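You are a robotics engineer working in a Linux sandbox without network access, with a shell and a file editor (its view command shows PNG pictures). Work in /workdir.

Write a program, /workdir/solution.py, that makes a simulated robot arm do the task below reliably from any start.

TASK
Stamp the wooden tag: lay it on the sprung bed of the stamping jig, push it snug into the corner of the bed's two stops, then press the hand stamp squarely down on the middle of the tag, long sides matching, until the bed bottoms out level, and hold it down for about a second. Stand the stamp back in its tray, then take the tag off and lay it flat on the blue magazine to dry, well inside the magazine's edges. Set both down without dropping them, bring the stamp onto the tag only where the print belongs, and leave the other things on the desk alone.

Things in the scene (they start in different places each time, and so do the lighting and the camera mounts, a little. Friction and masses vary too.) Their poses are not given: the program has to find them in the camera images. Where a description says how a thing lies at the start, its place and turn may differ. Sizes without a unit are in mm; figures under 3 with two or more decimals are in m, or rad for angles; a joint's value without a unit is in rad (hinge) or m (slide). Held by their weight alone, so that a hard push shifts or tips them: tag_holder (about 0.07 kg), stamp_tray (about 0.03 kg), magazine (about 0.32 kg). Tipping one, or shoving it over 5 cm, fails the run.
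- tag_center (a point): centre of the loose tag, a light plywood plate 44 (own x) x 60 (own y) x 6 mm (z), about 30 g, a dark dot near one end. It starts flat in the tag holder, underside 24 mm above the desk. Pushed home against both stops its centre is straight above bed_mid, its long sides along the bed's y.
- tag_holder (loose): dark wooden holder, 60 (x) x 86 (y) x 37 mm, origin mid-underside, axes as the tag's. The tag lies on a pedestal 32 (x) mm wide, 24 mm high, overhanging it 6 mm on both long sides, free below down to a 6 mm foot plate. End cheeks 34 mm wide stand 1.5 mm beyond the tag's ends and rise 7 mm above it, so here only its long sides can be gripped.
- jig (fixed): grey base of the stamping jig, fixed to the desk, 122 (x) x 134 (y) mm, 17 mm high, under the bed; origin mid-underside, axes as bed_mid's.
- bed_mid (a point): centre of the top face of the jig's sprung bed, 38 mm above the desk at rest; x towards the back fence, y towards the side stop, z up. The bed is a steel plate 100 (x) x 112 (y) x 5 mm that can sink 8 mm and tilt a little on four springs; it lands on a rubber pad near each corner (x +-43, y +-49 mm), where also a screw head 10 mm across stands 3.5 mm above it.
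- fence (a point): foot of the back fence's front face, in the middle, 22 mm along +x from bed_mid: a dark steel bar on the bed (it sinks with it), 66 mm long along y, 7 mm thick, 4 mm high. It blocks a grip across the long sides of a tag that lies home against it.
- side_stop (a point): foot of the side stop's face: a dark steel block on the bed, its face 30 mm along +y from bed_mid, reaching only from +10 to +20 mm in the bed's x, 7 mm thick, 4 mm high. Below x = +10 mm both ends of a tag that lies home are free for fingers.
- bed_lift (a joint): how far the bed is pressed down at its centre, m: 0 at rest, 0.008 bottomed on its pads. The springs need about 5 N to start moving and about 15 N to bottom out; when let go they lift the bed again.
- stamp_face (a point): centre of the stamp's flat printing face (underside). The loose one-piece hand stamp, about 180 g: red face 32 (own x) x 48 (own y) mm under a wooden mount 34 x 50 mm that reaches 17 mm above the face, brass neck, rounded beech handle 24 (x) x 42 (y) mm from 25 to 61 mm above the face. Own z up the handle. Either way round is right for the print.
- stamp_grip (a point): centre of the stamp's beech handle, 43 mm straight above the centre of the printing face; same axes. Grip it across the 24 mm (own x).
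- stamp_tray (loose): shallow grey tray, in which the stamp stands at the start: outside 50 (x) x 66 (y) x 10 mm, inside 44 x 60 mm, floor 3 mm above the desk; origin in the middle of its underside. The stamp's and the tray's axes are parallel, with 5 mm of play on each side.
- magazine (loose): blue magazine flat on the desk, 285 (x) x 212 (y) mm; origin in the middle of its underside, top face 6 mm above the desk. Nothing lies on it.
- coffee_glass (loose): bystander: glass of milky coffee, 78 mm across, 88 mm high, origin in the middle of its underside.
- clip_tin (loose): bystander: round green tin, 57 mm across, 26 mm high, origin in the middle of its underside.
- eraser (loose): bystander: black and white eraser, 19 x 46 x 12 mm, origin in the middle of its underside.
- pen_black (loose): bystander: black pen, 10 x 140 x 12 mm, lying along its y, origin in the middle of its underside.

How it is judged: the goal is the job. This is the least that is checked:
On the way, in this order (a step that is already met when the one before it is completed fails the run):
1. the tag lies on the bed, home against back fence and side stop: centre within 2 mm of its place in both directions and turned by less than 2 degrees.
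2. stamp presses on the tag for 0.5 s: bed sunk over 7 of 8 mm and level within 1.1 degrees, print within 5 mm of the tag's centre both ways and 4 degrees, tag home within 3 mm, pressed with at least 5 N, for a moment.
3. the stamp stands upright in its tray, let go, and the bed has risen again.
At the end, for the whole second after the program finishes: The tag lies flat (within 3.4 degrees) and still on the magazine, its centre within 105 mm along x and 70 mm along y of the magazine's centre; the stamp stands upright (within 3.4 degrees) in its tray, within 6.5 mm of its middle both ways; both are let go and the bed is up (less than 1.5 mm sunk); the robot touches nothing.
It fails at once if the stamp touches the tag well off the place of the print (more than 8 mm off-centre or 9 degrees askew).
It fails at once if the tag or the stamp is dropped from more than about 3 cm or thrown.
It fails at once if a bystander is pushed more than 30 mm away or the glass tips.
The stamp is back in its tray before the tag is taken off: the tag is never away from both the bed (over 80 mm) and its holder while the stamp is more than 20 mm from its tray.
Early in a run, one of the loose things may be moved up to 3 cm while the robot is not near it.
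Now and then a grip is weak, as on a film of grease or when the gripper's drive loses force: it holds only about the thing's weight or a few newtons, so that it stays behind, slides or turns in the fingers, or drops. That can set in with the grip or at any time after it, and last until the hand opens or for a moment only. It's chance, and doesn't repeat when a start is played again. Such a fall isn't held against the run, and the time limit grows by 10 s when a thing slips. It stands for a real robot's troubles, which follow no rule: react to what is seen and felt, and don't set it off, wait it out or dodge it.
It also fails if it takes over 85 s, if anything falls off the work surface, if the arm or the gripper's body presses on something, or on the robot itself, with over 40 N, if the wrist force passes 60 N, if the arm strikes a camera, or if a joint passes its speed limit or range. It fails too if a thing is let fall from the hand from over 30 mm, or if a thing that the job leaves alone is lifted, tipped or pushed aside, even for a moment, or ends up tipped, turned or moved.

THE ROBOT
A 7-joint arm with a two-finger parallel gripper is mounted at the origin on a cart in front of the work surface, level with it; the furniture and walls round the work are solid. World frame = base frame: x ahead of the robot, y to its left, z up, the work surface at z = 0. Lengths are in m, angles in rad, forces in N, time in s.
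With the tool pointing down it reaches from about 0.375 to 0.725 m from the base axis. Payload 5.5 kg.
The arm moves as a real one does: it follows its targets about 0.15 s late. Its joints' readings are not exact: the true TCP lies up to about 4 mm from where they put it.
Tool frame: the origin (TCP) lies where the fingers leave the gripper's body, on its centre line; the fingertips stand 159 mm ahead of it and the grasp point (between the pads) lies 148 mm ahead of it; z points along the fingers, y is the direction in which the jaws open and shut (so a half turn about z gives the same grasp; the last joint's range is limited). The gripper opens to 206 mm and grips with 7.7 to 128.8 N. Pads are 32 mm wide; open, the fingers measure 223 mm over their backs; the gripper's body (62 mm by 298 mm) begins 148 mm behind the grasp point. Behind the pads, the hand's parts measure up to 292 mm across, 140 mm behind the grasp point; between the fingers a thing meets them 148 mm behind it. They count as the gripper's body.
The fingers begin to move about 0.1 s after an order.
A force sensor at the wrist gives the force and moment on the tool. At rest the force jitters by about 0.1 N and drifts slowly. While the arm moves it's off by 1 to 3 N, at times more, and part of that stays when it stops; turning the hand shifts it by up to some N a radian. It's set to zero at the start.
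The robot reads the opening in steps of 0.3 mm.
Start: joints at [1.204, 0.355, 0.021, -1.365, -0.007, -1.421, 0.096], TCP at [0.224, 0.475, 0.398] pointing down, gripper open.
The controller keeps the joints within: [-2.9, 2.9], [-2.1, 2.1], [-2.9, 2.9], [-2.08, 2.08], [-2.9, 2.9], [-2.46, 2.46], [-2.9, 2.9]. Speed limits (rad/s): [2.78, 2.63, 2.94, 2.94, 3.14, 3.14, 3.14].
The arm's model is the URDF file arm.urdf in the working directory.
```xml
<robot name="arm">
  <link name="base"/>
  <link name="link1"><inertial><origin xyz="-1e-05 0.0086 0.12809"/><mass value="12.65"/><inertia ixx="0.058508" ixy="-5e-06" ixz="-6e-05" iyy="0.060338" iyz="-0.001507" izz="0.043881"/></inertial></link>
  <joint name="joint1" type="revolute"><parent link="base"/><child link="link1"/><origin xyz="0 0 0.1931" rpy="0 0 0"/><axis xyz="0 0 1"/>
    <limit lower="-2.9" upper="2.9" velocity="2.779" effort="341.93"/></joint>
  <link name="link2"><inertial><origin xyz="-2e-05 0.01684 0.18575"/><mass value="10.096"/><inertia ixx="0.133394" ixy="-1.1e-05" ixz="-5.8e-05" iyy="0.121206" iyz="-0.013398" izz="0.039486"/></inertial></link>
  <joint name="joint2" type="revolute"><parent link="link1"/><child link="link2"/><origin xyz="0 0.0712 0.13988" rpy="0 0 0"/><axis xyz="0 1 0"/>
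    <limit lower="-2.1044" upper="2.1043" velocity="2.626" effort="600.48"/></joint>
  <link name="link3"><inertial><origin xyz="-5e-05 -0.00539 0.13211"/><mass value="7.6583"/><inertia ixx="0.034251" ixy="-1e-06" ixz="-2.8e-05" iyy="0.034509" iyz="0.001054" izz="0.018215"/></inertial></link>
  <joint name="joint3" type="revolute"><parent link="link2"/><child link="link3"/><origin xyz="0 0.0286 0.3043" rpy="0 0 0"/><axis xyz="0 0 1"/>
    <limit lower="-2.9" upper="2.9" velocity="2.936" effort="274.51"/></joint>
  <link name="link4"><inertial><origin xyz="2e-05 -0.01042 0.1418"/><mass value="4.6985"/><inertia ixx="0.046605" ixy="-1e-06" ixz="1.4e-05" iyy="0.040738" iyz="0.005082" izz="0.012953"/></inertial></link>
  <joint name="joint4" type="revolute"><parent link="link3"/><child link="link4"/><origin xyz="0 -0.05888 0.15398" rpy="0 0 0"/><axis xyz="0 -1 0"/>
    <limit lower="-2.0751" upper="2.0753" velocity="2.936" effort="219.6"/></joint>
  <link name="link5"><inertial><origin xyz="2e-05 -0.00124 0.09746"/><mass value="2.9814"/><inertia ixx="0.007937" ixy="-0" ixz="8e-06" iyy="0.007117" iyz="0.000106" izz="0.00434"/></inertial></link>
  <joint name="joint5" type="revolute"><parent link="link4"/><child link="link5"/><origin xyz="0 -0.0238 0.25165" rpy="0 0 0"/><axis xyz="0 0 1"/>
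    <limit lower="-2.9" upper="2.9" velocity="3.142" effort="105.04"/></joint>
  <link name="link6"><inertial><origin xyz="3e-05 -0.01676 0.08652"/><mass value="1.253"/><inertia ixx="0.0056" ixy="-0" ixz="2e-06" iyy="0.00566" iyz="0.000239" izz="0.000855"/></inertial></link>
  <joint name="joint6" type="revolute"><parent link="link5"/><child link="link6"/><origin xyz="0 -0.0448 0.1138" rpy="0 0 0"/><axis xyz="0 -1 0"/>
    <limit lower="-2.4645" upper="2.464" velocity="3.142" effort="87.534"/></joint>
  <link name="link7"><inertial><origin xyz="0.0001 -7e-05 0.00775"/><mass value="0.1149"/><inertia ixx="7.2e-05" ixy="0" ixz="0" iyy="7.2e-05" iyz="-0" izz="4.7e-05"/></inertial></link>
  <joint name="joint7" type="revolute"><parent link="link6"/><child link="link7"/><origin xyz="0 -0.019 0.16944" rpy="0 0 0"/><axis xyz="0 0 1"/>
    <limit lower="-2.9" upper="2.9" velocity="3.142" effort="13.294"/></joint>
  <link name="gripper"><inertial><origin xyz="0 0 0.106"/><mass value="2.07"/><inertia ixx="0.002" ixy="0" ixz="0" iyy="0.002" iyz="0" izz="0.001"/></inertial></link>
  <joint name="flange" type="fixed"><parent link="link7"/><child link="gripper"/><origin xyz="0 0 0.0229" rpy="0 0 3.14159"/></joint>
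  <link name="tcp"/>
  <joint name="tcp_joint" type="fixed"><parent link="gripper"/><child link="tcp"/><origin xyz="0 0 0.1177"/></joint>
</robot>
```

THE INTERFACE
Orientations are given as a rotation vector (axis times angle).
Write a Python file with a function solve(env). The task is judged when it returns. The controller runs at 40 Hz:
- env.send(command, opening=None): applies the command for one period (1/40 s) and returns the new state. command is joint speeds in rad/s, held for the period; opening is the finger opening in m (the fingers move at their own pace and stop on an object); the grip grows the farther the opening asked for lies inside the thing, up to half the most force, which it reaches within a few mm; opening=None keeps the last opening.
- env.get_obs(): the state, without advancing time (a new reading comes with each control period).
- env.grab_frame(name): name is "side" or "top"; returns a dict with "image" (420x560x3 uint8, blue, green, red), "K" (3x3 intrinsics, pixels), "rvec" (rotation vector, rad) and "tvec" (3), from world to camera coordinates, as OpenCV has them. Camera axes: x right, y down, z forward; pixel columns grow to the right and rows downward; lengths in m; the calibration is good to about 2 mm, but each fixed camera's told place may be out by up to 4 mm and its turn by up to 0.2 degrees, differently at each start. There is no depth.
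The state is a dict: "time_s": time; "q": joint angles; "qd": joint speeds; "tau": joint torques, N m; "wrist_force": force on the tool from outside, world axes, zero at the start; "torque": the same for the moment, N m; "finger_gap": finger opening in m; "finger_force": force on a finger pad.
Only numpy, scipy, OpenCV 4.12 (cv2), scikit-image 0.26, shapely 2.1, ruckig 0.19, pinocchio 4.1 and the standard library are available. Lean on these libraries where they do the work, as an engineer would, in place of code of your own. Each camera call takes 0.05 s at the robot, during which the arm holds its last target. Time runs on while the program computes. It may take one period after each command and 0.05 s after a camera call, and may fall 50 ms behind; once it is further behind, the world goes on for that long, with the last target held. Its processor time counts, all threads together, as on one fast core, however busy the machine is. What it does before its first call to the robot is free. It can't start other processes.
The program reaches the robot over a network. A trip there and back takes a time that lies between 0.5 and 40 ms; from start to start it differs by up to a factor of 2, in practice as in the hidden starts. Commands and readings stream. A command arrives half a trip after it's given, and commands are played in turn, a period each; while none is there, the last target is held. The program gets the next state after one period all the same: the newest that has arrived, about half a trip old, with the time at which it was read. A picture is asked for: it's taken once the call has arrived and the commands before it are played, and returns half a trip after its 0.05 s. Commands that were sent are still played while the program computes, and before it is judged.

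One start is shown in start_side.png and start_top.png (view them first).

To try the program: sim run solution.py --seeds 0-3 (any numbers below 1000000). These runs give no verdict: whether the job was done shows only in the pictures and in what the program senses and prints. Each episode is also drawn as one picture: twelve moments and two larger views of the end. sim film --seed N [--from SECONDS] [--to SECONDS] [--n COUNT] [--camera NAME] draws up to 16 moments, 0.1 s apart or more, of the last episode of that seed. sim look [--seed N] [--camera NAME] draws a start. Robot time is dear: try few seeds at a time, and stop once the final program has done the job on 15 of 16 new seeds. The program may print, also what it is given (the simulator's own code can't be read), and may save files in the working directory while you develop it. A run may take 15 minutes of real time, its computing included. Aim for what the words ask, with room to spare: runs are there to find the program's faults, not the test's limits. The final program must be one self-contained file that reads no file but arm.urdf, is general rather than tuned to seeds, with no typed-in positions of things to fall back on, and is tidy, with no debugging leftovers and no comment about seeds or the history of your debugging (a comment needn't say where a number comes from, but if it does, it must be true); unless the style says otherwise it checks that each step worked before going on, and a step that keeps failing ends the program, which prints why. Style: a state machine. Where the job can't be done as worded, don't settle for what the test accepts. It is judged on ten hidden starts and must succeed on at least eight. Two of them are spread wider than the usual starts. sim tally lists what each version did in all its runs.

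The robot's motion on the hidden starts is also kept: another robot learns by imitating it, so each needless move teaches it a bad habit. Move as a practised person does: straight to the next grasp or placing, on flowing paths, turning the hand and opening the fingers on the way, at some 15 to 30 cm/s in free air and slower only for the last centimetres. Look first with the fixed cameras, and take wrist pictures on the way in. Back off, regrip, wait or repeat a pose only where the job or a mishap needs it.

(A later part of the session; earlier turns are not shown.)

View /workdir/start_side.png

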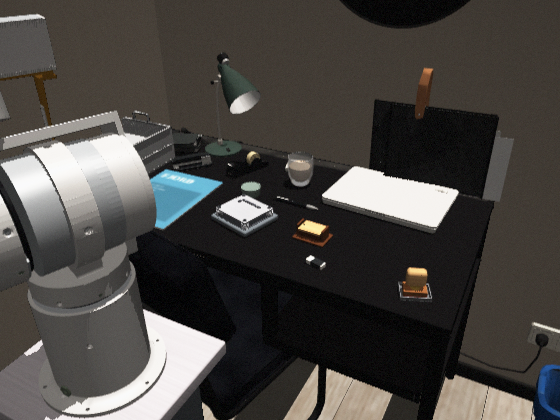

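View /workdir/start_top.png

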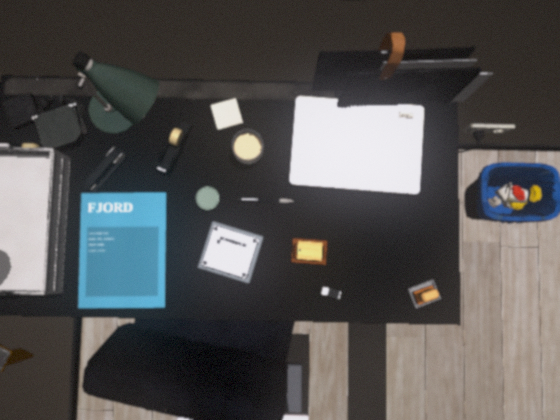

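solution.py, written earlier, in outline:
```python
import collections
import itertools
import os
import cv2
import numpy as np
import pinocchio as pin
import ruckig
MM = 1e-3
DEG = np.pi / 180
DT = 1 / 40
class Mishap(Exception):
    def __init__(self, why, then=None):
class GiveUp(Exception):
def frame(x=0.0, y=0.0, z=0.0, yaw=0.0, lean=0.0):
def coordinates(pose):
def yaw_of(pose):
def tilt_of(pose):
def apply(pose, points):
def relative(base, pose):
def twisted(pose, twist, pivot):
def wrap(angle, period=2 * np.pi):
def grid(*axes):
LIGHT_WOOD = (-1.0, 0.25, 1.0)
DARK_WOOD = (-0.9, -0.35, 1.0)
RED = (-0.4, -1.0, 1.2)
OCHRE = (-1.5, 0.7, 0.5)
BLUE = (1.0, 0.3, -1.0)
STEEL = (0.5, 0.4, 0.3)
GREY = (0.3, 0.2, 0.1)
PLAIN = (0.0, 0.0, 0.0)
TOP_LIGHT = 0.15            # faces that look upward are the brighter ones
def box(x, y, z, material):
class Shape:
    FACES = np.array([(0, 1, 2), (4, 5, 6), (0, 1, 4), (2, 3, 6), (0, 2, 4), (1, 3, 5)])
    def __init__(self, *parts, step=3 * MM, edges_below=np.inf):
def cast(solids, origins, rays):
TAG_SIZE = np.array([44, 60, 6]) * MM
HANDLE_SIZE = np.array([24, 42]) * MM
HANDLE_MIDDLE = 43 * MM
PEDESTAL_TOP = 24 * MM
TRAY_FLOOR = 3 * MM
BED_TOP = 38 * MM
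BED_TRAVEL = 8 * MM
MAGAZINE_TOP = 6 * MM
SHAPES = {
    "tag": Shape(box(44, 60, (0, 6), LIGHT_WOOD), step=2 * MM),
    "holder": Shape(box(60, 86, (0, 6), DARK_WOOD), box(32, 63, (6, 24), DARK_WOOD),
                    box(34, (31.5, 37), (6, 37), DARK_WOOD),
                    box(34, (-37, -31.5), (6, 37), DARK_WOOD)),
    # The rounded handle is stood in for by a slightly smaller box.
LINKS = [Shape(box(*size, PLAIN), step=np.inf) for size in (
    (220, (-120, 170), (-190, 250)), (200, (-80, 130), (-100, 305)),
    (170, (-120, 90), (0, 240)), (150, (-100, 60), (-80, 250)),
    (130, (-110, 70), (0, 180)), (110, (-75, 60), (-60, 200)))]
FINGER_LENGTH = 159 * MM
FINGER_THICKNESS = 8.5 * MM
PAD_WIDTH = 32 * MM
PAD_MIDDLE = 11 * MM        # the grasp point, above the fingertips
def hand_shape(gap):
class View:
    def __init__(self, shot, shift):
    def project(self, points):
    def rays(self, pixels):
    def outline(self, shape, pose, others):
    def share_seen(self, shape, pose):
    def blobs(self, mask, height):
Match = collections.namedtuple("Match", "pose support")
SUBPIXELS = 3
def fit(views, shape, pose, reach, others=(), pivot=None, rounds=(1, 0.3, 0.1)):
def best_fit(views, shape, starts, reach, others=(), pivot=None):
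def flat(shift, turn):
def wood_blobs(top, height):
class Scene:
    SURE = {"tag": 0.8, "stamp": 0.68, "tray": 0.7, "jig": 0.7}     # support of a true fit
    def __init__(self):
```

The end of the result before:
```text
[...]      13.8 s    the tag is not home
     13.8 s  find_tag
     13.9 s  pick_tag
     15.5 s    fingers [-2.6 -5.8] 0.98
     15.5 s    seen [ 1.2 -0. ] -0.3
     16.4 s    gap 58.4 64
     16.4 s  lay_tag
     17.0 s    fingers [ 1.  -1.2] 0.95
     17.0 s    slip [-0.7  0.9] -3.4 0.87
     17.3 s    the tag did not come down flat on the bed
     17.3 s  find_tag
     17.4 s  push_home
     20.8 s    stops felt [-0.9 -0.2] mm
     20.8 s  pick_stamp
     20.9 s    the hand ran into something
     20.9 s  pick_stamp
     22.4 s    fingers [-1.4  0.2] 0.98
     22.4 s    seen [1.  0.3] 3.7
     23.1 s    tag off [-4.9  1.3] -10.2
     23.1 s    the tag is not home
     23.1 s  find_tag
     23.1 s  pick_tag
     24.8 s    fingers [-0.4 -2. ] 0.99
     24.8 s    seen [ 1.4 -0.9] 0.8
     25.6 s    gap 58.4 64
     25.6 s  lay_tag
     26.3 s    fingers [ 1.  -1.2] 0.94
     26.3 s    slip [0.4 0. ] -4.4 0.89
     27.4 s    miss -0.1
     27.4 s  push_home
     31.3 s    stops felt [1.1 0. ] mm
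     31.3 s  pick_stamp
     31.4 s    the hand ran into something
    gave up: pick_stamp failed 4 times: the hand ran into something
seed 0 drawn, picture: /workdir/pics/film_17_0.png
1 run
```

```bash
cd /workdir; cat > dev/lg.py <<'E'
import sys,pickle,numpy as np; sys.path.insert(0,'/workdir'); from solution import *
np.set_printoptions(precision=1,suppress=True,linewidth=200)
def load(seed):
    L=[];F=open(f'/workdir/dev/logs/seed{seed}.pkl','rb')
    try:
        while 1: L.append(pickle.load(F))
    except Exception: pass
    return L
class E:
    def __init__(s,o): s.o=o
    def get_obs(s): return s.o
    def grab_frame(s,n): s.o=s.after; return s.f
def mkarm(L): return Arm(E([x for x in L if x[0]=='s'][0][1]))
def view(arm,x):
    arm.env.f=x[2]; arm.env.after=x[3]; arm.state=x[4]; v=arm.picture(x[1],x[6][x[1]]); v.raw=x[2]['image']; return v
def draw(v,items,c,size=(70,70),k=6):
    u=v.project(c).round().astype(int); x0,y0=max(0,u[0]-size[0]//2),max(0,u[1]-size[1]//2)
    src=np.pad(v.raw,((0,300),(0,300),(0,0)))
    im=cv2.resize(np.uint8(255*(src[y0:y0+size[1],x0:x0+size[0]]/255)**.7),None,fx=k,fy=k,interpolation=cv2.INTER_NEAREST)
    for i,(s,T) in enumerate(items):
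        if len(s.points)<5: continue
        for p in v.outline(s,T,items[:i]+items[i+1:]+v.robot[1:])[1]: cv2.circle(im,tuple(((p-[x0,y0]+.5)*k).astype(int).tolist()),1,[(0,255,0),(255,0,255),(255,255,0)][i%3],-1)
    return im
if __name__=='__main__':
    L=load(sys.argv[1]); a,b=float(sys.argv[2]),float(sys.argv[3]); n=int(sys.argv[4]); ref=sys.argv[5] if len(sys.argv)>5 else None
    arm=mkarm(L); B=np.eye(4); i=0
    for x in L:
        if x[0]=='f' and ref in x[5] and x[3]['time_s']<a: B=x[5][ref]
        if x[0]=='m' and a<x[1]<b: print('    ##',x[2])
        if x[0]=='f' and a<x[3]['time_s']<b: print('    pic',x[1],x[4]['time_s'],x[3]['time_s'])
        if x[0]=='s' and a<x[1]['time_s']<b:
            i+=1
            if i%n==0:
                o=x[1]; H=arm.hand_pose(o['q'])
                print('%.3f'%o['time_s'],'cmd',relative(B,frame(*x[2]))[:3,3]*1e3,'act',relative(B,H)[:3,3]*1e3,'%.1f'%(yaw_of(relative(B,H))/DEG),'F',o['wrist_force']@B[:3,:3],'gap %.1f %.0f'%(o['finger_gap']*1e3,o['finger_force']))
E
python dev/lg.py 0 7.0 12.6 2 jig; sim film --seed 0 --from 9 --to 12.6 --n 12
```

```text
7.042 cmd [-18.   -8.4  42.6] act [-14.4  -9.7  59.6] 0.5 F [-3.4  0.8 -0.6] gap 43.2 64
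7.092 cmd [-18.   -8.4  41.7] act [-15.3  -9.1  54. ] 0.4 F [-3.5  1.2 -0.8] gap 43.2 64
7.142 cmd [-18.   -8.4  40.9] act [-16.1  -9.   49.6] 0.3 F [-3.4  0.7 -0.5] gap 43.2 64
7.192 cmd [-18.   -8.4  40.1] act [-16.5  -9.   46.5] 0.2 F [-3.3  0.5 -0.7] gap 43.2 64
7.242 cmd [-18.   -8.4  39.4] act [-16.5  -9.   44.5] 0.2 F [-3.   0.5 -1.1] gap 43.2 64
7.292 cmd [-18.   -8.4  38.6] act [-16.1  -8.9  43.3] 0.2 F [-3.2  0.2 -0.7] gap 43.2 64
7.342 cmd [-18.   -8.4  37.9] act [-15.7  -8.9  42.3] 0.2 F [-2.6 -0.2 -0.2] gap 43.2 64
7.392 cmd [-18.   -8.4  37.1] act [-15.6  -8.6  41.4] 0.1 F [-3.   0.3  0.3] gap 43.2 64
7.442 cmd [-18.   -8.4  36.4] act [-15.7  -8.4  40.4] 0.1 F [-3.1  0.5 -0.3] gap 43.2 64
7.492 cmd [-18.   -8.4  35.6] act [-16.1  -8.3  39.4] 0.1 F [-3.   0.3  0.1] gap 43.2 64
7.542 cmd [-18.   -8.4  34.9] act [-16.4  -8.3  38.3] 0.1 F [-2.8  0.4 -0.3] gap 43.2 64
7.592 cmd [-18.   -8.4  34.1] act [-16.6  -8.3  37.3] 0.1 F [-2.2 -0.3  5.6] gap 43.2 67
7.642 cmd [-18.   -8.4  37.3] act [-16.6  -8.3  36.5] 0.1 F [-2.5 -1.   6.7] gap 43.2 68
7.692 cmd [-18.   -8.4  37.3] act [-16.6  -8.3  36. ] 0.1 F [ 0.3 -1.   6.6] gap 43.2 68
7.742 cmd [-18.   -8.4  37.3] act [-16.6  -8.3  36.1] 0.1 F [ 0.1 -1.   7.2] gap 43.2 68
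7.792 cmd [-18.   -8.4  37.3] act [-16.7  -8.3  36.1] 0.1 F [-4.3  0.3  8.2] gap 48.5 4
    ##   miss -0.2
    ## push_home
7.842 cmd [-18.   -8.4  37.4] act [-16.7  -8.3  36. ] 0.1 F [-5.3  0.3  7.5] gap 52.1 4
7.892 cmd [-18.   -8.4  38.2] act [-16.8  -8.3  36. ] 0.1 F [-5.7  0.3  7.3] gap 53.2 4
7.942 cmd [-18.   -8.4  40.1] act [-16.7  -8.3  36. ] 0.1 F [-5.8  0.3  7.2] gap 53.7 4
7.992 cmd [-18.   -8.4  43.1] act [-16.9  -8.3  36.1] 0.1 F [-0.9  0.5  7.1] gap 53.7 4
8.042 cmd [-18.   -8.4  46.5] act [-17.2  -8.3  36.3] 0.1 F [3.7 0.9 5.7] gap 54.0 3
8.092 cmd [-18.   -8.4  49.8] act [-18.2  -8.4  37.5] 0.1 F [1.  0.8 3.9] gap 54.0 2
8.142 cmd [-18.1  -8.5  52.3] act [-20.1  -8.5  39.6] 0.0 F [-3.2 -0.2 -0.5] gap 54.0 0
8.192 cmd [-18.3  -8.9  53.5] act [-21.4  -8.4  42.8] 0.0 F [-4.1  0.7 -0.3] gap 54.0 0
8.242 cmd [-18.8  -9.6  53.8] act [-20.7  -8.3  46.4] -0.1 F [-3.6  0.2  0.5] gap 54.0 0
8.292 cmd [-19.6 -10.7  53.8] act [-19.   -8.2  49.8] -0.6 F [-2.4  0.3  0.6] gap 54.0 0
8.342 cmd [-20.6 -12.2  53.8] act [-17.5  -8.3  52.3] -1.3 F [-2.7  0.2  1.7] gap 54.0 0
8.392 cmd [-21.9 -14.2  53.8] act [-16.9  -8.9  53.7] -2.6 F [-3.5  0.4  0.6] gap 51.5 0
8.442 cmd [-23.4 -16.5  53.8] act [-16.6  -9.9  54.5] -4.5 F [-3.2  0.3  0.1] gap 50.4 0
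8.492 cmd [-25.2 -19.1  53.8] act [-16.5 -11.3  55.1] -6.9 F [-1.9  1.   0.7] gap 50.1 0
8.542 cmd [-27.1 -22.   53.8] act [-17.5 -13.3  55.4] -9.9 F [-1.3  0.8 -0. ] gap 50.1 0
8.592 cmd [-29.  -24.9  53.8] act [-19.6 -15.7  55.3] -13.3 F [-1.2  0.5 -0.6] gap 50.1 0
8.642 cmd [-31.  -27.7  53.8] act [-22.3 -18.4  55.2] -17.1 F [-1.4 -1.  -0.4] gap 50.1 0
8.692 cmd [-32.7 -30.3  53.8] act [-25.3 -21.3  55. ] -21.2 F [-1.2  0.1 -0.2] gap 50.1 0
8.742 cmd [-34.3 -32.7  53.8] act [-28.3 -24.3  54.9] -25.3 F [-0.3  0.1  0.2] gap 50.1 0
8.792 cmd [-35.6 -34.6  53.8] act [-30.4 -27.1  54.9] -29.2 F [ 0.4  0.  -0.1] gap 50.1 0
8.842 cmd [-36.6 -36.1  53.6] act [-32.1 -29.7  54.9] -32.9 F [-0.6  0.1 -0.6] gap 50.1 0
8.892 cmd [-37.4 -37.3  52.7] act [-33.5 -32.   54.9] -36.1 F [-0.3 -1.   0. ] gap 50.1 0
8.942 cmd [-37.9 -38.   50.7] act [-34.7 -34.   54.9] -38.8 F [-0.6 -0.8  0.2] gap 50.1 0
8.992 cmd [-38.1 -38.4  47.8] act [-35.3 -35.5  54.4] -40.9 F [ 0.1 -1.2  1.3] gap 50.1 0
9.042 cmd [-38.2 -38.5  44.7] act [-35.4 -36.6  53.6] -42.5 F [ 0.5 -0.9  0.6] gap 50.1 0
9.092 cmd [-38.2 -38.5  42. ] act [-34.9 -37.3  52.6] -43.6 F [ 0.3 -1.   1. ] gap 50.1 0
9.142 cmd [-38.2 -38.5  40.4] act [-34.3 -37.6  51. ] -44.2 F [ 1.5 -0.6  1.2] gap 50.1 0
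9.192 cmd [-38.2 -38.5  39.9] act [-34.4 -37.7  48.5] -44.6 F [ 1.6 -1.   0.4] gap 50.1 0
9.242 cmd [-38.2 -38.5  39.8] act [-35.4 -37.8  45.6] -44.7 F [ 1.3 -0.3 -0.5] gap 50.1 0
9.292 cmd [-37.5 -37.8  39.8] act [-36.9 -37.8  43.1] -44.8 F [ 1.1 -0.5 -0.8] gap 50.1 0
9.342 cmd [-35.7 -36.3  39.8] act [-37.9 -37.8  41.4] -44.9 F [ 0.8 -0.2 -0.6] gap 50.1 0
9.392 cmd [-33.5 -34.8  39.8] act [-38.2 -37.8  40.5] -45.0 F [ 1.3 -0.3  0.2] gap 50.1 0
9.442 cmd [-31.2 -33.3  39.8] act [-38.6 -37.8  39.7] -45.2 F [ 0.  -0.5  0.1] gap 50.1 0
9.492 cmd [-29.  -32.   39.8] act [-37.8 -37.5  39.2] -45.3 F [-0.5 -1.  -0.2] gap 50.1 0
9.542 cmd [-26.7 -31.1  39.8] act [-35.2 -36.5  39.1] -45.3 F [ 0.3 -0.9 -0.9] gap 50.1 0
9.592 cmd [-24.7 -30.4  39.8] act [-31.2 -35.1  39.3] -45.3 F [ 0.9 -1.1  0.6] gap 50.1 0
9.642 cmd [-23.  -29.8  39.8] act [-26.9 -33.6  39.7] -45.3 F [ 2.4 -1.2  0.2] gap 50.1 0
9.692 cmd [-21.6 -29.4  39.8] act [-23.9 -32.1  40.1] -45.2 F [ 1.8 -0.5  0.2] gap 50.1 0
9.742 cmd [-20.4 -29.   39.8] act [-21.6 -30.8  40.3] -45.2 F [ 1.5 -0.3  0.2] gap 50.1 0
9.792 cmd [-19.4 -28.8  39.8] act [-20.2 -29.9  40.2] -45.1 F [ 1.3 -0.1  0.2] gap 50.1 0
9.842 cmd [-18.6 -28.6  39.8] act [-19.3 -29.2  40.1] -45.1 F [ 1.3 -0.3  0.4] gap 50.1 0
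9.892 cmd [-17.9 -28.5  39.8] act [-18.8 -28.7  39.9] -45.1 F [ 0.8 -0.4  0.1] gap 50.1 0
9.942 cmd [-17.3 -28.3  39.8] act [-18.4 -28.5  39.9] -45.1 F [ 0.9 -0.3  0.2] gap 50.1 0
9.992 cmd [-16.8 -28.3  39.8] act [-18.  -28.2  39.8] -45.1 F [ 0.7 -0.2  0.1] gap 50.1 0
10.042 cmd [-16.3 -28.2  39.8] act [-17.4 -28.1  39.9] -45.1 F [ 0.8 -0.3  0.1] gap 50.1 0
10.092 cmd [-15.8 -28.1  39.8] act [-16.9 -28.   39.9] -45.1 F [ 0.9 -0.5  0.1] gap 50.1 0
10.142 cmd [-15.3 -28.1  39.8] act [-16.3 -27.9  40. ] -45.1 F [ 1.  -0.3 -0.2] gap 50.1 0
10.192 cmd [-14.8 -28.1  39.8] act [-15.8 -27.8  40.1] -45.1 F [ 1.  -0.2  0.1] gap 50.1 0
10.242 cmd [-14.3 -28.1  39.8] act [-15.2 -27.8  40.1] -45.1 F [ 0.7 -0.3  0.1] gap 50.1 0
10.292 cmd [-13.8 -28.   39.8] act [-14.7 -27.6  40.1] -45.1 F [ 0.9 -0.7 -0. ] gap 50.1 0
10.342 cmd [-13.3 -28.   39.8] act [-14.2 -27.6  40.1] -45.1 F [ 0.4 -0.7 -0.1] gap 50.1 0
10.392 cmd [-12.8 -28.   39.8] act [-13.9 -27.6  40.1] -45.1 F [-0.7 -0.7  0.2] gap 50.1 1
10.442 cmd [-12.3 -28.   39.8] act [-13.8 -27.6  40. ] -45.1 F [-2.1 -0.2  0.9] gap 50.1 2
10.492 cmd [-11.8 -28.   39.8] act [-13.6 -27.8  39.9] -45.0 F [-3.5 -0.   1.6] gap 50.1 2
10.542 cmd [-12.6 -28.   39.8] act [-13.5 -27.8  39.8] -45.0 F [-5.1  0.4  2.6] gap 50.1 3
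10.592 cmd [-12.7 -27.5  39.8] act [-13.3 -27.8  39.8] -45.0 F [-6.4  0.5  3.3] gap 50.1 4
10.642 cmd [-12.9 -27.   39.8] act [-13.4 -27.8  39.7] -45.0 F [-6.4 -0.2  3.1] gap 50.1 4
10.692 cmd [-13.1 -26.5  39.8] act [-13.3 -27.6  39.7] -45.0 F [-6.4 -1.3  3.4] gap 50.1 4
10.742 cmd [-13.3 -26.   39.8] act [-13.3 -27.3  39.7] -45.0 F [-6.7 -2.7  3.4] gap 50.1 4
10.792 cmd [-13.5 -25.5  39.8] act [-13.3 -27.1  39.8] -45.0 F [-7.5 -3.6  3.5] gap 50.1 4
10.842 cmd [-13.8 -25.   39.8] act [-13.2 -26.8  39.8] -45.0 F [-7.5 -5.2  3.3] gap 50.1 4
10.892 cmd [-14.1 -24.5  39.8] act [-13.2 -26.4  39.8] -45.0 F [-8.1 -6.7  3.9] gap 50.1 5
10.942 cmd [-14.4 -24.   39.8] act [-13.2 -26.1  39.8] -44.9 F [-9.2 -8.3  4.1] gap 50.1 5
10.992 cmd [-14.8 -23.5  39.8] act [-13.2 -25.7  39.8] -44.9 F [-9.6 -9.2  4.6] gap 50.1 5
11.042 cmd [-15.2 -23.   39.8] act [-13.5 -25.3  39.6] -44.9 F [-8.3 -9.   4.9] gap 50.1 5
11.092 cmd [-15.5 -22.5  39.8] act [-14.1 -24.8  39.4] -44.9 F [-6.7 -8.4  4.6] gap 50.1 4
11.142 cmd [-15.7 -22.   39.8] act [-14.7 -24.3  39.2] -45.0 F [-4.9 -5.1  3.2] gap 50.1 3
11.192 cmd [-15.7 -21.5  39.8] act [-15.1 -23.7  39. ] -45.0 F [-1.9 -2.9  1.2] gap 50.1 2
11.242 cmd [-15.6 -21.   39.8] act [-15.4 -23.2  38.9] -45.0 F [-0.5 -5.8  1.8] gap 50.1 3
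11.292 cmd [-15.5 -20.8  39.8] act [-15.7 -22.8  38.8] -45.0 F [ -0.1 -10.8   2.6] gap 50.1 5
11.342 cmd [-15.7 -21.   39.8] act [-15.7 -22.5  38.8] -45.0 F [ -0.2 -13.5   2.8] gap 50.1 7
11.392 cmd [-16.6 -21.9  39.8] act [-15.6 -22.4  38.8] -45.0 F [ -0.7 -14.3   3. ] gap 50.1 7
11.442 cmd [-18.2 -23.5  39.8] act [-15.7 -22.4  38.8] -45.0 F [  0.4 -14.1   2.5] gap 50.1 7
11.492 cmd [-20.1 -25.4  39.8] act [-16.1 -22.5  38.9] -45.0 F [  1.6 -12.1   1.6] gap 50.1 6
11.542 cmd [-21.9 -27.1  39.8] act [-16.6 -22.5  38.9] -44.9 F [  2.6 -11.5   1.2] gap 50.1 6
11.592 cmd [-23.  -28.3  39.8] act [-17.7 -22.9  38.9] -44.8 F [ 1.7 -5.5  0.6] gap 50.1 3
11.642 cmd [-23.4 -28.7  39.8] act [-19.6 -23.8  38.9] -44.7 F [ 1.  -0.9  0.6] gap 50.1 0
11.692 cmd [-23.5 -28.7  39.8] act [-21.4 -25.   38.8] -44.6 F [ 0.6 -0.8  0.3] gap 50.1 0
    ##   stops felt [-0.2  0.5] mm
    ## pick_stamp
11.742 cmd [-23.5 -28.7  39.9] act [-22.6 -26.2  38.9] -44.7 F [ 0.9 -1.2 -0.1] gap 50.1 0
11.792 cmd [-23.5 -28.7  40.6] act [-23.3 -27.2  39.1] -44.7 F [ 0.6 -0.7 -0.2] gap 50.1 0
11.842 cmd [-23.5 -28.7  42.6] act [-23.6 -27.9  39.5] -44.7 F [ 0.7 -0.7 -0.3] gap 50.1 0
11.892 cmd [-23.5 -28.7  46.4] act [-23.3 -28.4  40.1] -44.8 F [ 1.6 -0.9 -0.4] gap 50.1 0
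11.942 cmd [-23.5 -28.8  52.1] act [-22.6 -28.8  41.2] -44.8 F [ 2.3 -0.5 -0.9] gap 50.1 0
11.992 cmd [-23.4 -29.5  59.1] act [-23.3 -29.   43. ] -44.8 F [ 2.2 -0.5 -1.6] gap 50.1 0
12.042 cmd [-23.2 -31.3  66.7] act [-25.5 -29.1  46.6] -44.9 F [ 0.2 -0.4 -2.3] gap 50.1 0
12.092 cmd [-22.8 -35.   74.5] act [-26.7 -29.4  52.2] -44.8 F [ 0.4  0.3 -1.8] gap 50.1 0
12.142 cmd [-22.2 -40.6  81.6] act [-26.  -30.5  59.3] -44.7 F [ 1.   0.3 -1.3] gap 50.1 0
12.192 cmd [-21.4 -48.2  87.6] act [-24.3 -32.7  67.3] -44.5 F [0.8 0.5 0. ] gap 48.8 0
12.242 cmd [-20.4 -57.7  91.9] act [-22.5 -36.5  75.2] -44.1 F [1.2 1.8 0.2] gap 48.2 0
12.292 cmd [-19.2 -69.3  94.2] act [-20.6 -42.   82.5] -43.7 F [1.  1.8 0.6] gap 48.2 0
12.342 cmd [-17.8 -82.6  95.1] act [-18.8 -49.7  88.5] -43.2 F [1.1 2.2 1.7] gap 47.9 0
12.392 cmd [-16.2 -97.   95.3] act [-17.  -59.5  92.8] -42.7 F [0.2 2.3 0.6] gap 47.9 0
12.442 cmd [ -14.7 -111.8   95.3] act [-15.2 -71.2  96.1] -42.0 F [-0.4  2.   1.4] gap 47.9 0
12.492 cmd [ -13.1 -126.8   95.3] act [-13.4 -84.4  98.4] -41.4 F [0.2 2.4 0.7] gap 47.9 0
12.542 cmd [ -11.5 -141.7   95.3] act [-12.  -98.7  99.5] -40.7 F [1.  1.6 1.3] gap 47.9 0
12.592 cmd [  -9.9 -156.6   95.3] act [ -10.8 -113.6   99.9] -40.0 F [0.4 0.9 0.4] gap 47.9 0
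picture: /workdir/pics/part_0_0.png
```

View /workdir/pics/part_0_0.png

```bash
cd /workdir; cat > dev/pics.py <<'E'
from lg import *
L=load(sys.argv[1]); arm=mkarm(L); a,b=float(sys.argv[2]),float(sys.argv[3]); ims=[]; name=sys.argv[4] if len(sys.argv)>4 else None
for x in L:
    if x[0]=='f' and a<x[3]['time_s']<b and x[5]:
        v=view(arm,x); H=v.robot[0][1]; it=[v.robot[0]]
        if x[7]: it.append((SHAPES[x[7]],H@x[8]))
        it+=[(SHAPES[k],T) for k,T in x[5].items() if k!=x[7] and k not in('glass','magazine')]
        c=x[5][name][:3,3]+[0,0,.02] if name in x[5] else H[:3,3]-[0,0,.02]
        im=draw(v,it,c,(90,90),6); cv2.putText(im,'%s %.1f'%(x[1],x[3]['time_s']),(5,20),0,.7,(0,255,255),2); ims.append(im)
        print(x[1],x[4]['time_s'],x[3]['time_s'])
while len(ims)%3: ims.append(ims[0]*0)
cv2.imwrite('/workdir/pics/a.png',np.vstack([np.hstack(ims[i:i+3]) for i in range(0,min(len(ims),12),3)]))
E
python dev/pics.py 0 0 17.5
```

View /workdir/pics/a.png

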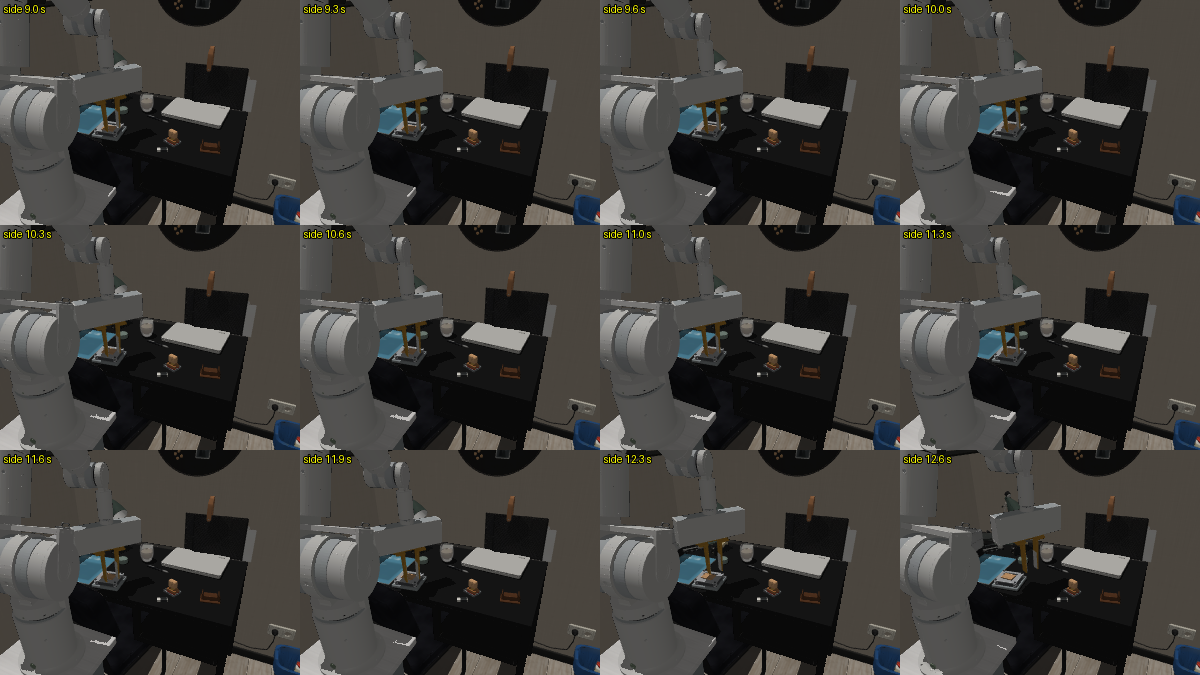

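```text
side 3.5417 3.5917
side 6.5167 6.5667
side 13.0667 13.1167
top 13.7667 13.8167
top 13.8167 13.8667
side 15.4417 15.5
side 16.95 17.0
top 17.275 17.325
side 17.325 17.375
```

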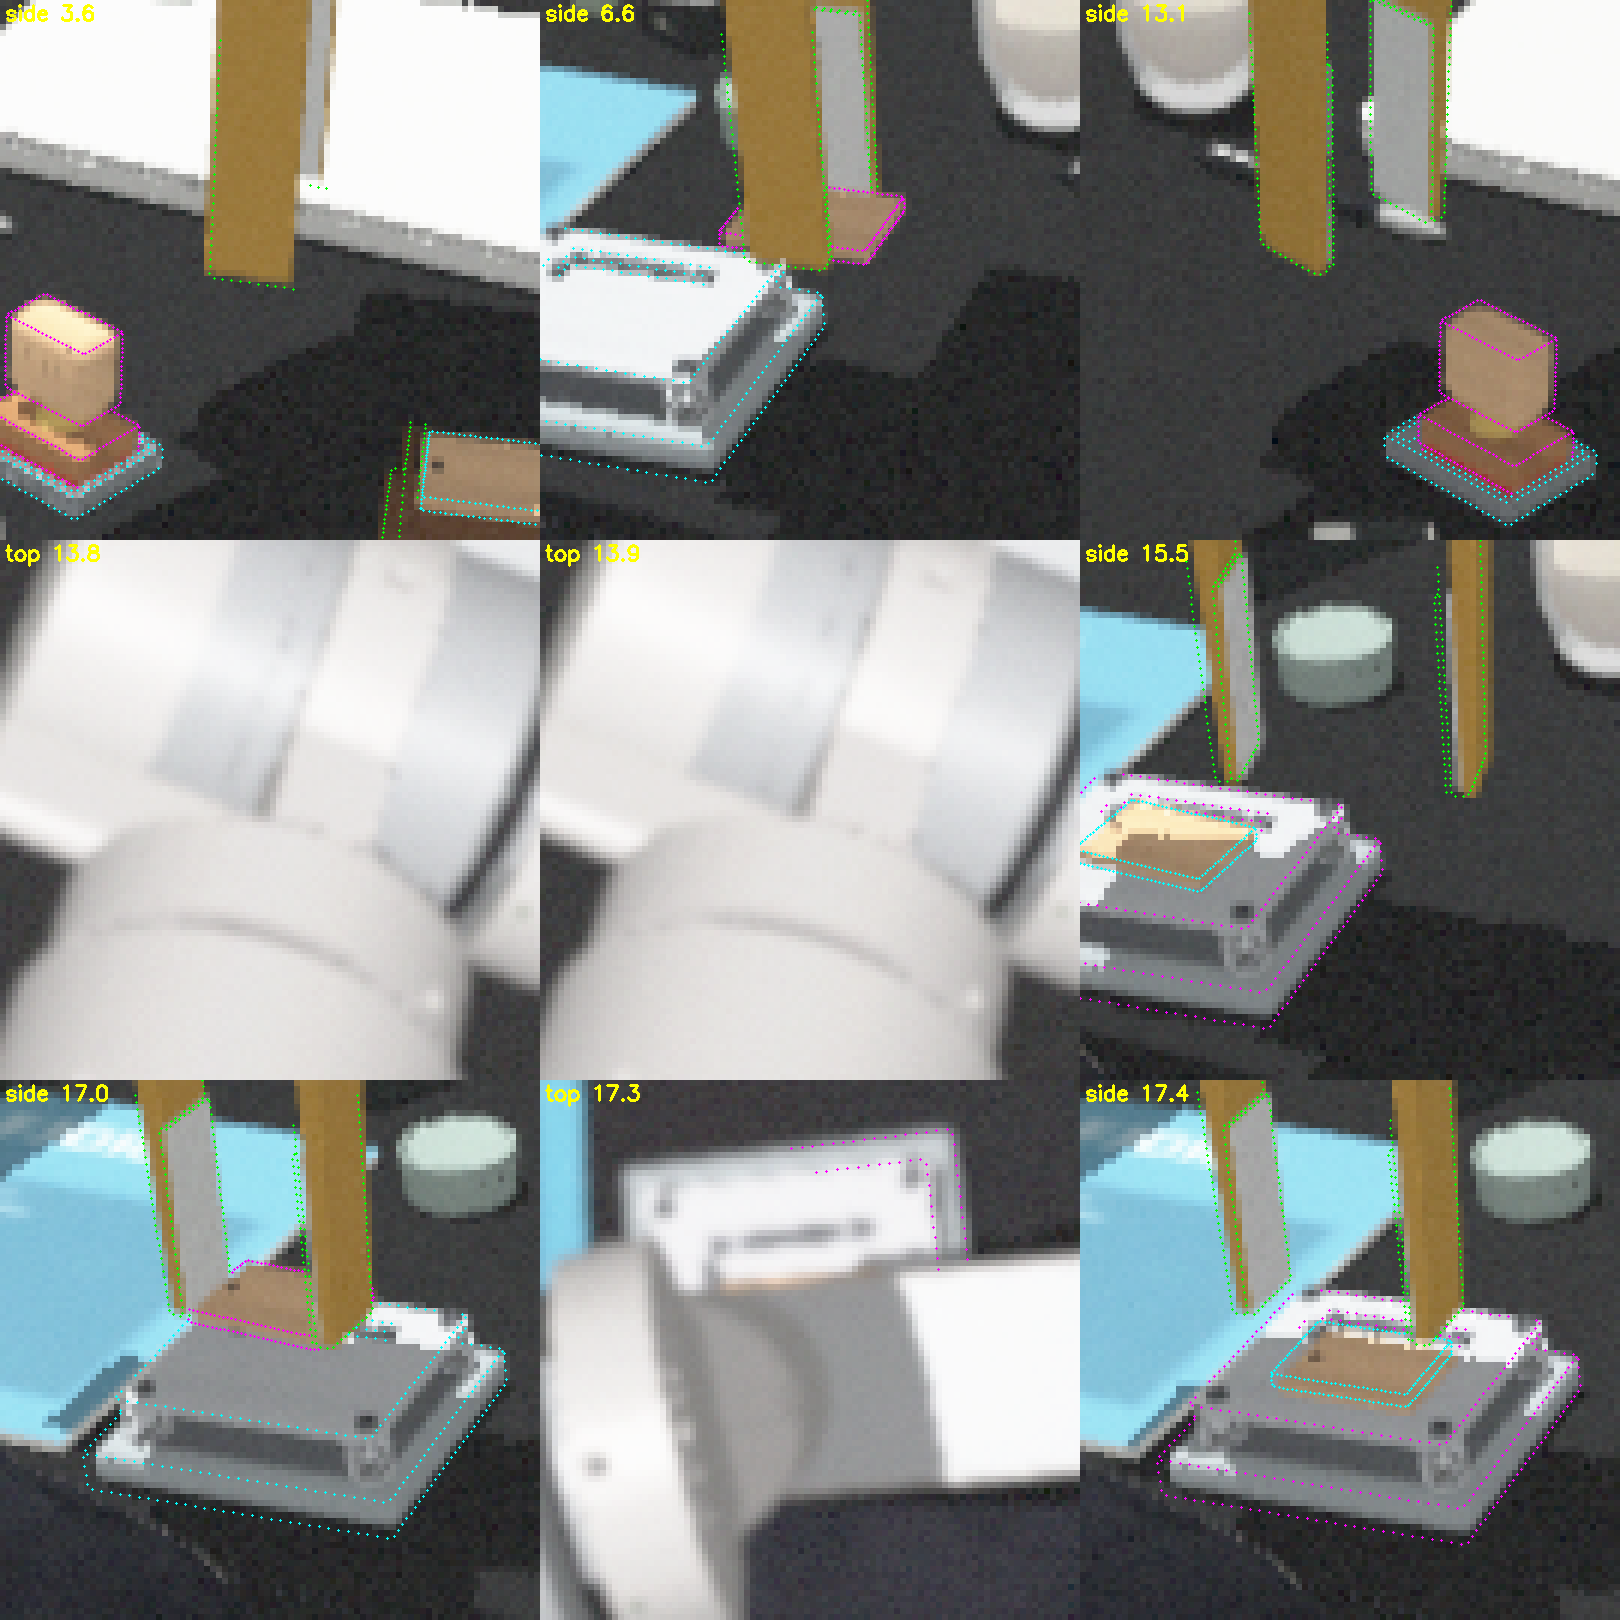

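```bash
cd /workdir; python dev/lg.py 0 15.9 17.5 1 jig; python dev/lg.py 0 3.4 5.3 2 holder
```

```text
15.925 cmd [-13.9   1.3  42.8] act [-9.7 -4.4 65.1] -96.6 F [ 4.5 -2.8 -0.9] gap 83.9 0
15.950 cmd [-13.9   1.3  41.4] act [-10.3  -3.2  61.5] -96.8 F [ 4.  -2.8 -0.6] gap 83.9 0
15.975 cmd [-13.9   1.3  40.4] act [-10.9  -2.4  58.1] -96.9 F [ 3.9 -3.  -1. ] gap 83.9 0
16.000 cmd [-13.9   1.3  39.8] act [-11.4  -1.9  54.9] -97.1 F [ 3.4 -3.6 -0.2] gap 83.9 0
16.025 cmd [-13.9   1.3  39.4] act [-11.9  -1.6  52. ] -97.2 F [ 3.6 -4.5 -0.9] gap 83.9 0
16.050 cmd [-13.9   1.3  39.2] act [-12.3  -1.5  49.4] -97.3 F [ 3.8 -4.7 -1.1] gap 83.9 0
16.075 cmd [-13.9   1.3  39.2] act [-12.6  -1.5  47.1] -97.3 F [ 4.1 -4.5 -0.9] gap 83.9 0
16.100 cmd [-13.9   1.3  39.2] act [-12.9  -1.4  45.3] -97.4 F [ 4.  -4.6 -1.4] gap 83.9 0
16.125 cmd [-13.9   1.3  39.2] act [-13.1  -1.5  43.8] -97.4 F [ 3.8 -4.5 -1.3] gap 83.9 0
16.150 cmd [-13.9   1.3  39.2] act [-13.2  -1.4  42.7] -97.5 F [ 3.8 -4.4 -1.5] gap 83.9 0
16.175 cmd [-13.9   1.3  39.2] act [-13.2  -1.4  42. ] -97.5 F [ 3.4 -4.5 -0.9] gap 83.9 0
16.200 cmd [-13.9   1.3  39.2] act [-13.1  -1.4  41.5] -97.5 F [ 3.6 -4.7 -1. ] gap 83.9 0
16.225 cmd [-13.9   1.3  39.2] act [-12.9  -1.4  41.3] -97.5 F [ 3.8 -5.  -0.6] gap 82.3 0
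16.250 cmd [-13.9   1.3  39.2] act [-12.6  -1.3  41.2] -97.5 F [ 3.9 -4.9 -0.2] gap 78.4 0
16.275 cmd [-13.9   1.3  39.2] act [-12.2  -1.2  41.2] -97.5 F [ 3.8 -4.9 -0.1] gap 73.7 0
16.300 cmd [-13.9   1.3  39.2] act [-12.   -1.   41.2] -97.5 F [ 3.9 -4.9 -0. ] gap 68.1 0
16.325 cmd [-13.9   1.3  39.2] act [-11.8  -0.8  41.2] -97.5 F [ 4.  -4.8  0.2] gap 62.6 0
16.350 cmd [-13.9   1.3  39.2] act [-11.7  -0.5  41.1] -97.5 F [ 3.6 -4.7  0.6] gap 59.3 41
16.375 cmd [-13.9   1.3  39.2] act [-11.6  -0.3  41.1] -97.5 F [ 3.2 -5.   1.6] gap 58.4 64
16.400 cmd [-13.9   1.3  39.2] act [-11.7  -0.   41.1] -97.5 F [ 3.2 -5.4  3.3] gap 58.4 64
    ##   gap 58.4 64
    ## lay_tag
16.425 cmd [-13.9   1.3  39.2] act [-11.7   0.1  41. ] -97.5 F [ 3.4 -5.8  4.9] gap 58.4 64
16.450 cmd [-13.9   1.3  39.3] act [-11.7   0.3  41. ] -97.4 F [ 3.7 -5.8  5.1] gap 58.4 64
16.475 cmd [-13.9   1.3  39.6] act [-11.8   0.4  41. ] -97.4 F [ 4.  -5.8  5.2] gap 58.4 64
16.500 cmd [-13.9   1.3  40. ] act [-11.8   0.5  40.9] -97.4 F [ 4.3 -5.7  5.2] gap 58.4 64
16.525 cmd [-13.9   1.3  40.8] act [-11.9   0.6  40.9] -97.4 F [ 4.5 -5.5  5.4] gap 58.4 64
16.550 cmd [-13.9   1.3  42. ] act [-12.    0.8  40.8] -97.4 F [ 4.2 -5.5  5.2] gap 58.4 64
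16.575 cmd [-13.9   1.3  43.6] act [-12.    0.9  40.8] -97.4 F [ 3.9 -5.8  5.2] gap 58.4 64
16.600 cmd [-13.9   1.3  45.7] act [-12.    0.9  40.8] -97.4 F [ 3.9 -6.1  5.3] gap 58.4 64
16.625 cmd [-13.9   1.3  48. ] act [-12.    1.   40.8] -97.4 F [ 3.9 -6.3  5.2] gap 58.4 64
16.650 cmd [-13.9   1.3  50.6] act [-12.    1.   40.8] -97.4 F [ 5.5 -6.3  5. ] gap 58.4 64
16.675 cmd [-13.9   1.3  53.3] act [-12.5   1.   40.9] -97.4 F [ 6.2 -3.7  4.5] gap 58.4 64
16.700 cmd [-13.9   1.3  56.1] act [-13.6   0.9  41.2] -97.4 F [ 5.7 -4.2 -1.4] gap 58.4 64
16.725 cmd [-13.9   1.3  58.9] act [-15.3   0.8  41.9] -97.4 F [ 4.1 -3.7 -2.1] gap 58.4 64
16.750 cmd [-14.    1.2  61.6] act [-16.9   0.8  43.2] -97.4 F [ 2.5 -4.3 -2.2] gap 58.4 64
16.775 cmd [-14.1   1.1  64.2] act [-18.2   0.7  45. ] -97.4 F [ 2.1 -4.3 -1.8] gap 58.4 64
16.800 cmd [-14.3   0.9  66.6] act [-18.8   0.7  47.3] -97.5 F [ 2.6 -4.4 -1.9] gap 58.4 64
16.825 cmd [-14.7   0.6  68.6] act [-18.7   0.7  50.1] -97.5 F [ 3.  -4.  -0.9] gap 58.4 64
16.850 cmd [-15.3   0.1  70.2] act [-18.1   0.8  53.2] -97.5 F [ 3.3 -5.  -0.6] gap 58.4 64
16.875 cmd [-16.   -0.5  71.4] act [-17.1   0.9  56.5] -97.4 F [ 3.7 -4.7 -0.2] gap 58.4 64
16.900 cmd [-16.9  -1.3  72. ] act [-15.9   1.   59.8] -97.2 F [ 4.8 -4.5  0.2] gap 58.4 64
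16.925 cmd [-17.9  -2.2  72.2] act [-14.6   1.1  63.1] -96.9 F [ 4.7 -4.7  0.2] gap 58.4 64
16.950 cmd [-18.9  -3.1  71.8] act [-13.5   1.1  66. ] -96.6 F [ 4.5 -4.9  0.9] gap 58.4 64
    pic side 16.95 17.0
    ##   fingers [ 1.  -1.2] 0.95
    ##   slip [-0.7  0.9] -3.4 0.87
17.025 cmd [-20.   -4.1  70.9] act [-11.9   1.2  72.2] -95.3 F [ 2.6 -4.2  1.2] gap 58.4 64
17.050 cmd [-21.   -5.   69.5] act [-11.7   1.1  73.4] -94.9 F [ 4.4 -4.1  1.9] gap 58.4 64
17.075 cmd [-21.8  -5.9  67.7] act [-11.6   0.9  74.2] -94.6 F [ 5.2 -4.1  1.7] gap 58.4 64
17.100 cmd [-21.8  -5.9  70.9] act [-12.    0.5  74.5] -94.1 F [ 5.4 -3.5  1.9] gap 58.4 64
17.125 cmd [-21.8  -5.9  74.2] act [-13.1   0.   74.4] -93.7 F [ 4.9 -3.2  2.3] gap 58.4 64
17.150 cmd [-21.8  -5.9  74.2] act [-14.7  -0.7  74. ] -93.3 F [ 3.6 -3.5  0.4] gap 58.4 64
17.175 cmd [-21.8  -5.9  74.2] act [-16.1  -1.4  73.6] -92.9 F [ 3.1 -3.9 -0.5] gap 58.4 64
17.200 cmd [-21.8  -5.9  74.2] act [-17.4  -2.1  73.3] -92.7 F [ 3.  -4.6 -1.2] gap 58.4 64
17.225 cmd [-21.8  -5.9  74.2] act [-18.3  -2.6  73.3] -92.5 F [ 2.9 -4.4 -1.1] gap 58.4 64
17.250 cmd [-21.8  -5.9  74.2] act [-18.8  -3.2  73.5] -92.4 F [ 3.4 -4.2 -0.1] gap 60.1 0
17.275 cmd [-21.8  -5.9  74.2] act [-19.3  -3.6  73.7] -92.3 F [ 3.4 -4.3 -0.2] gap 63.7 0
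    ##   the tag did not come down flat on the bed
    ## find_tag
    pic top 17.275 17.325
    pic side 17.325 17.375
    ## push_home
17.400 cmd [-21.8  -5.9  74.2] act [-20.   -4.9  74.8] -92.2 F [ 3.6 -4.1  0.2] gap 69.5 0
17.425 cmd [-21.8  -5.9  74.2] act [-20.1  -5.   74.8] -92.2 F [ 3.6 -4.1 -0.1] gap 69.8 0
17.450 cmd [-21.8  -6.   74.2] act [-20.2  -5.2  74.8] -92.2 F [ 3.5 -4.1 -0.2] gap 69.8 0
17.475 cmd [-21.9  -6.1  74.1] act [-20.3  -5.3  74.8] -92.2 F [ 3.8 -3.9 -0.2] gap 69.8 0
3.442 cmd [ 525.2 -334.7  103.9] act [ 528.4 -291.9  112.2] 5.6 F [-2.9 -0.2  0.7] gap 67.9 0
3.492 cmd [ 524.1 -349.1  101.2] act [ 527.9 -306.4  109.9] 6.2 F [-2.5  0.7 -0.7] gap 67.9 0
3.542 cmd [ 522.8 -363.3   97.8] act [ 527.3 -321.   107.6] 6.7 F [-2.3 -0.4 -1.5] gap 67.9 0
    pic side 3.5417 3.5917
    ##   fingers [2.3 2.9] 0.96
    ##   seen [-1.1  2.7] 0.6
3.642 cmd [ 521.3 -376.5   93.1] act [ 525.9 -349.   102.7] 7.6 F [-4.1 -3.1 -1.5] gap 67.9 0
3.692 cmd [ 519.5 -388.7   86.6] act [ 525.2 -359.9  100.3] 7.9 F [-3.  -1.9  0.8] gap 67.9 0
3.742 cmd [ 517.5 -399.3   78.5] act [ 524.2 -369.4   97.4] 8.4 F [-3.2 -0.3  0.9] gap 67.9 0
3.792 cmd [ 515.7 -407.9   69.4] act [ 522.8 -378.9   93.2] 8.9 F [-2.3 -0.9  1.6] gap 67.9 0
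3.842 cmd [ 514.6 -414.1   59.8] act [ 520.  -388.2   87.4] 9.3 F [-3.   0.5  1.8] gap 67.9 0
3.892 cmd [ 514.  -418.    50.4] act [ 517.7 -397.8   79.8] 9.6 F [-3.4 -1.1  0.4] gap 67.9 0
3.942 cmd [ 513.7 -420.    41.8] act [ 516.3 -406.5   70.9] 9.7 F [-3.9 -1.4 -0.2] gap 67.9 0
3.992 cmd [ 513.6 -420.8   34.4] act [ 515.  -413.    61.2] 9.9 F [-4.9 -0.7 -0.7] gap 67.9 0
4.042 cmd [ 513.5 -420.9   28.9] act [ 514.7 -417.8   51.9] 10.0 F [-3.9 -2.2 -0.1] gap 67.9 0
4.092 cmd [ 513.5 -420.9   25.4] act [ 514.7 -420.5   43.4] 10.1 F [-3.  -2.5 -0.6] gap 67.9 0
4.142 cmd [ 513.5 -420.9   23.7] act [ 514.4 -421.    35.8] 10.2 F [-3.  -2.5 -1.7] gap 67.9 0
4.192 cmd [ 513.5 -420.9   23.1] act [ 513.6 -420.4   29.9] 10.3 F [-2.9 -1.3 -1.6] gap 67.9 0
4.242 cmd [ 513.5 -420.9   23. ] act [ 512.7 -419.8   26.1] 10.4 F [-3.4 -0.4 -1.4] gap 67.9 0
4.292 cmd [ 513.5 -420.9   23. ] act [ 512.2 -419.6   24.1] 10.4 F [-3.8  0.1 -1.4] gap 67.9 0
4.342 cmd [ 513.5 -420.9   23. ] act [ 512.6 -420.    23.8] 10.4 F [-3.5 -0.3 -0.5] gap 67.9 0
4.392 cmd [ 513.5 -420.9   23. ] act [ 513.  -420.5   23.8] 10.4 F [-3.4 -0.3 -0.4] gap 62.3 0
4.442 cmd [ 513.5 -420.9   23. ] act [ 513.2 -420.6   23.8] 10.4 F [-3.2 -0.4 -0.2] gap 52.1 0
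4.492 cmd [ 513.5 -420.9   23. ] act [ 513.3 -420.8   23.8] 10.4 F [-3.5 -0.3 -0.1] gap 43.5 64
4.542 cmd [ 513.5 -420.9   23. ] act [ 513.3 -420.8   23.8] 10.4 F [-3.3 -0.3 -0.3] gap 43.2 64
    ##   gap 43.2 64
    ## lay_tag
4.592 cmd [ 513.5 -420.9   23.1] act [ 513.4 -420.9   23.8] 10.4 F [-3.3 -0.3 -0.4] gap 43.2 64
4.642 cmd [ 513.5 -420.9   23.8] act [ 513.4 -420.8   23.8] 10.4 F [-3.3 -0.4 -0.2] gap 43.2 64
4.692 cmd [ 513.5 -420.9   25.8] act [ 513.4 -420.8   23.8] 10.4 F [-3.4 -0.4 -0.2] gap 43.2 64
4.742 cmd [ 513.5 -420.9   29.6] act [ 513.4 -420.9   23.8] 10.4 F [-3.7 -0.2 -0.6] gap 43.2 64
4.792 cmd [ 513.5 -420.9   35.4] act [ 513.8 -421.2   24.1] 10.4 F [-3.8 -0.2 -1.1] gap 43.2 64
4.842 cmd [ 513.5 -420.9   42.8] act [ 513.8 -421.2   25. ] 10.4 F [-2.8 -0.8 -2.1] gap 43.2 64
4.892 cmd [ 513.5 -420.6   51.2] act [ 512.6 -420.4   27.6] 10.4 F [-3.3 -0.4 -2.4] gap 43.2 64
4.942 cmd [ 513.3 -419.3   60.1] act [ 511.6 -419.9   32.7] 10.4 F [-3.2  0.1 -2.1] gap 43.2 64
4.992 cmd [ 512.8 -416.5   68.6] act [ 511.6 -420.1   40.4] 10.4 F [-2.6 -0.2 -1.9] gap 43.2 64
5.042 cmd [ 512.  -411.7   76.4] act [ 512.2 -420.6   50. ] 10.4 F [-3.5 -1.5 -1.6] gap 43.2 64
5.092 cmd [ 510.9 -404.9   82.6] act [ 513.  -420.6   60.4] 10.4 F [-3.7 -1.8 -1. ] gap 43.2 64
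5.142 cmd [ 509.5 -396.2   86.9] act [ 513.5 -418.9   70.3] 10.2 F [-6.  -2.1 -2.3] gap 43.2 64
5.192 cmd [ 507.7 -385.5   89.3] act [ 514.6 -415.4   79.5] 10.1 F [-3.7 -3.7  0.7] gap 43.2 64
5.242 cmd [ 505.7 -373.    90.3] act [ 515.1 -409.4   86.8] 10.1 F [-0.7 -4.5  2.2] gap 43.2 64
5.292 cmd [ 503.4 -359.1   90.5] act [ 513.  -399.9   91.7] 10.0 F [-2.3 -2.9  1.4] gap 43.2 64
```

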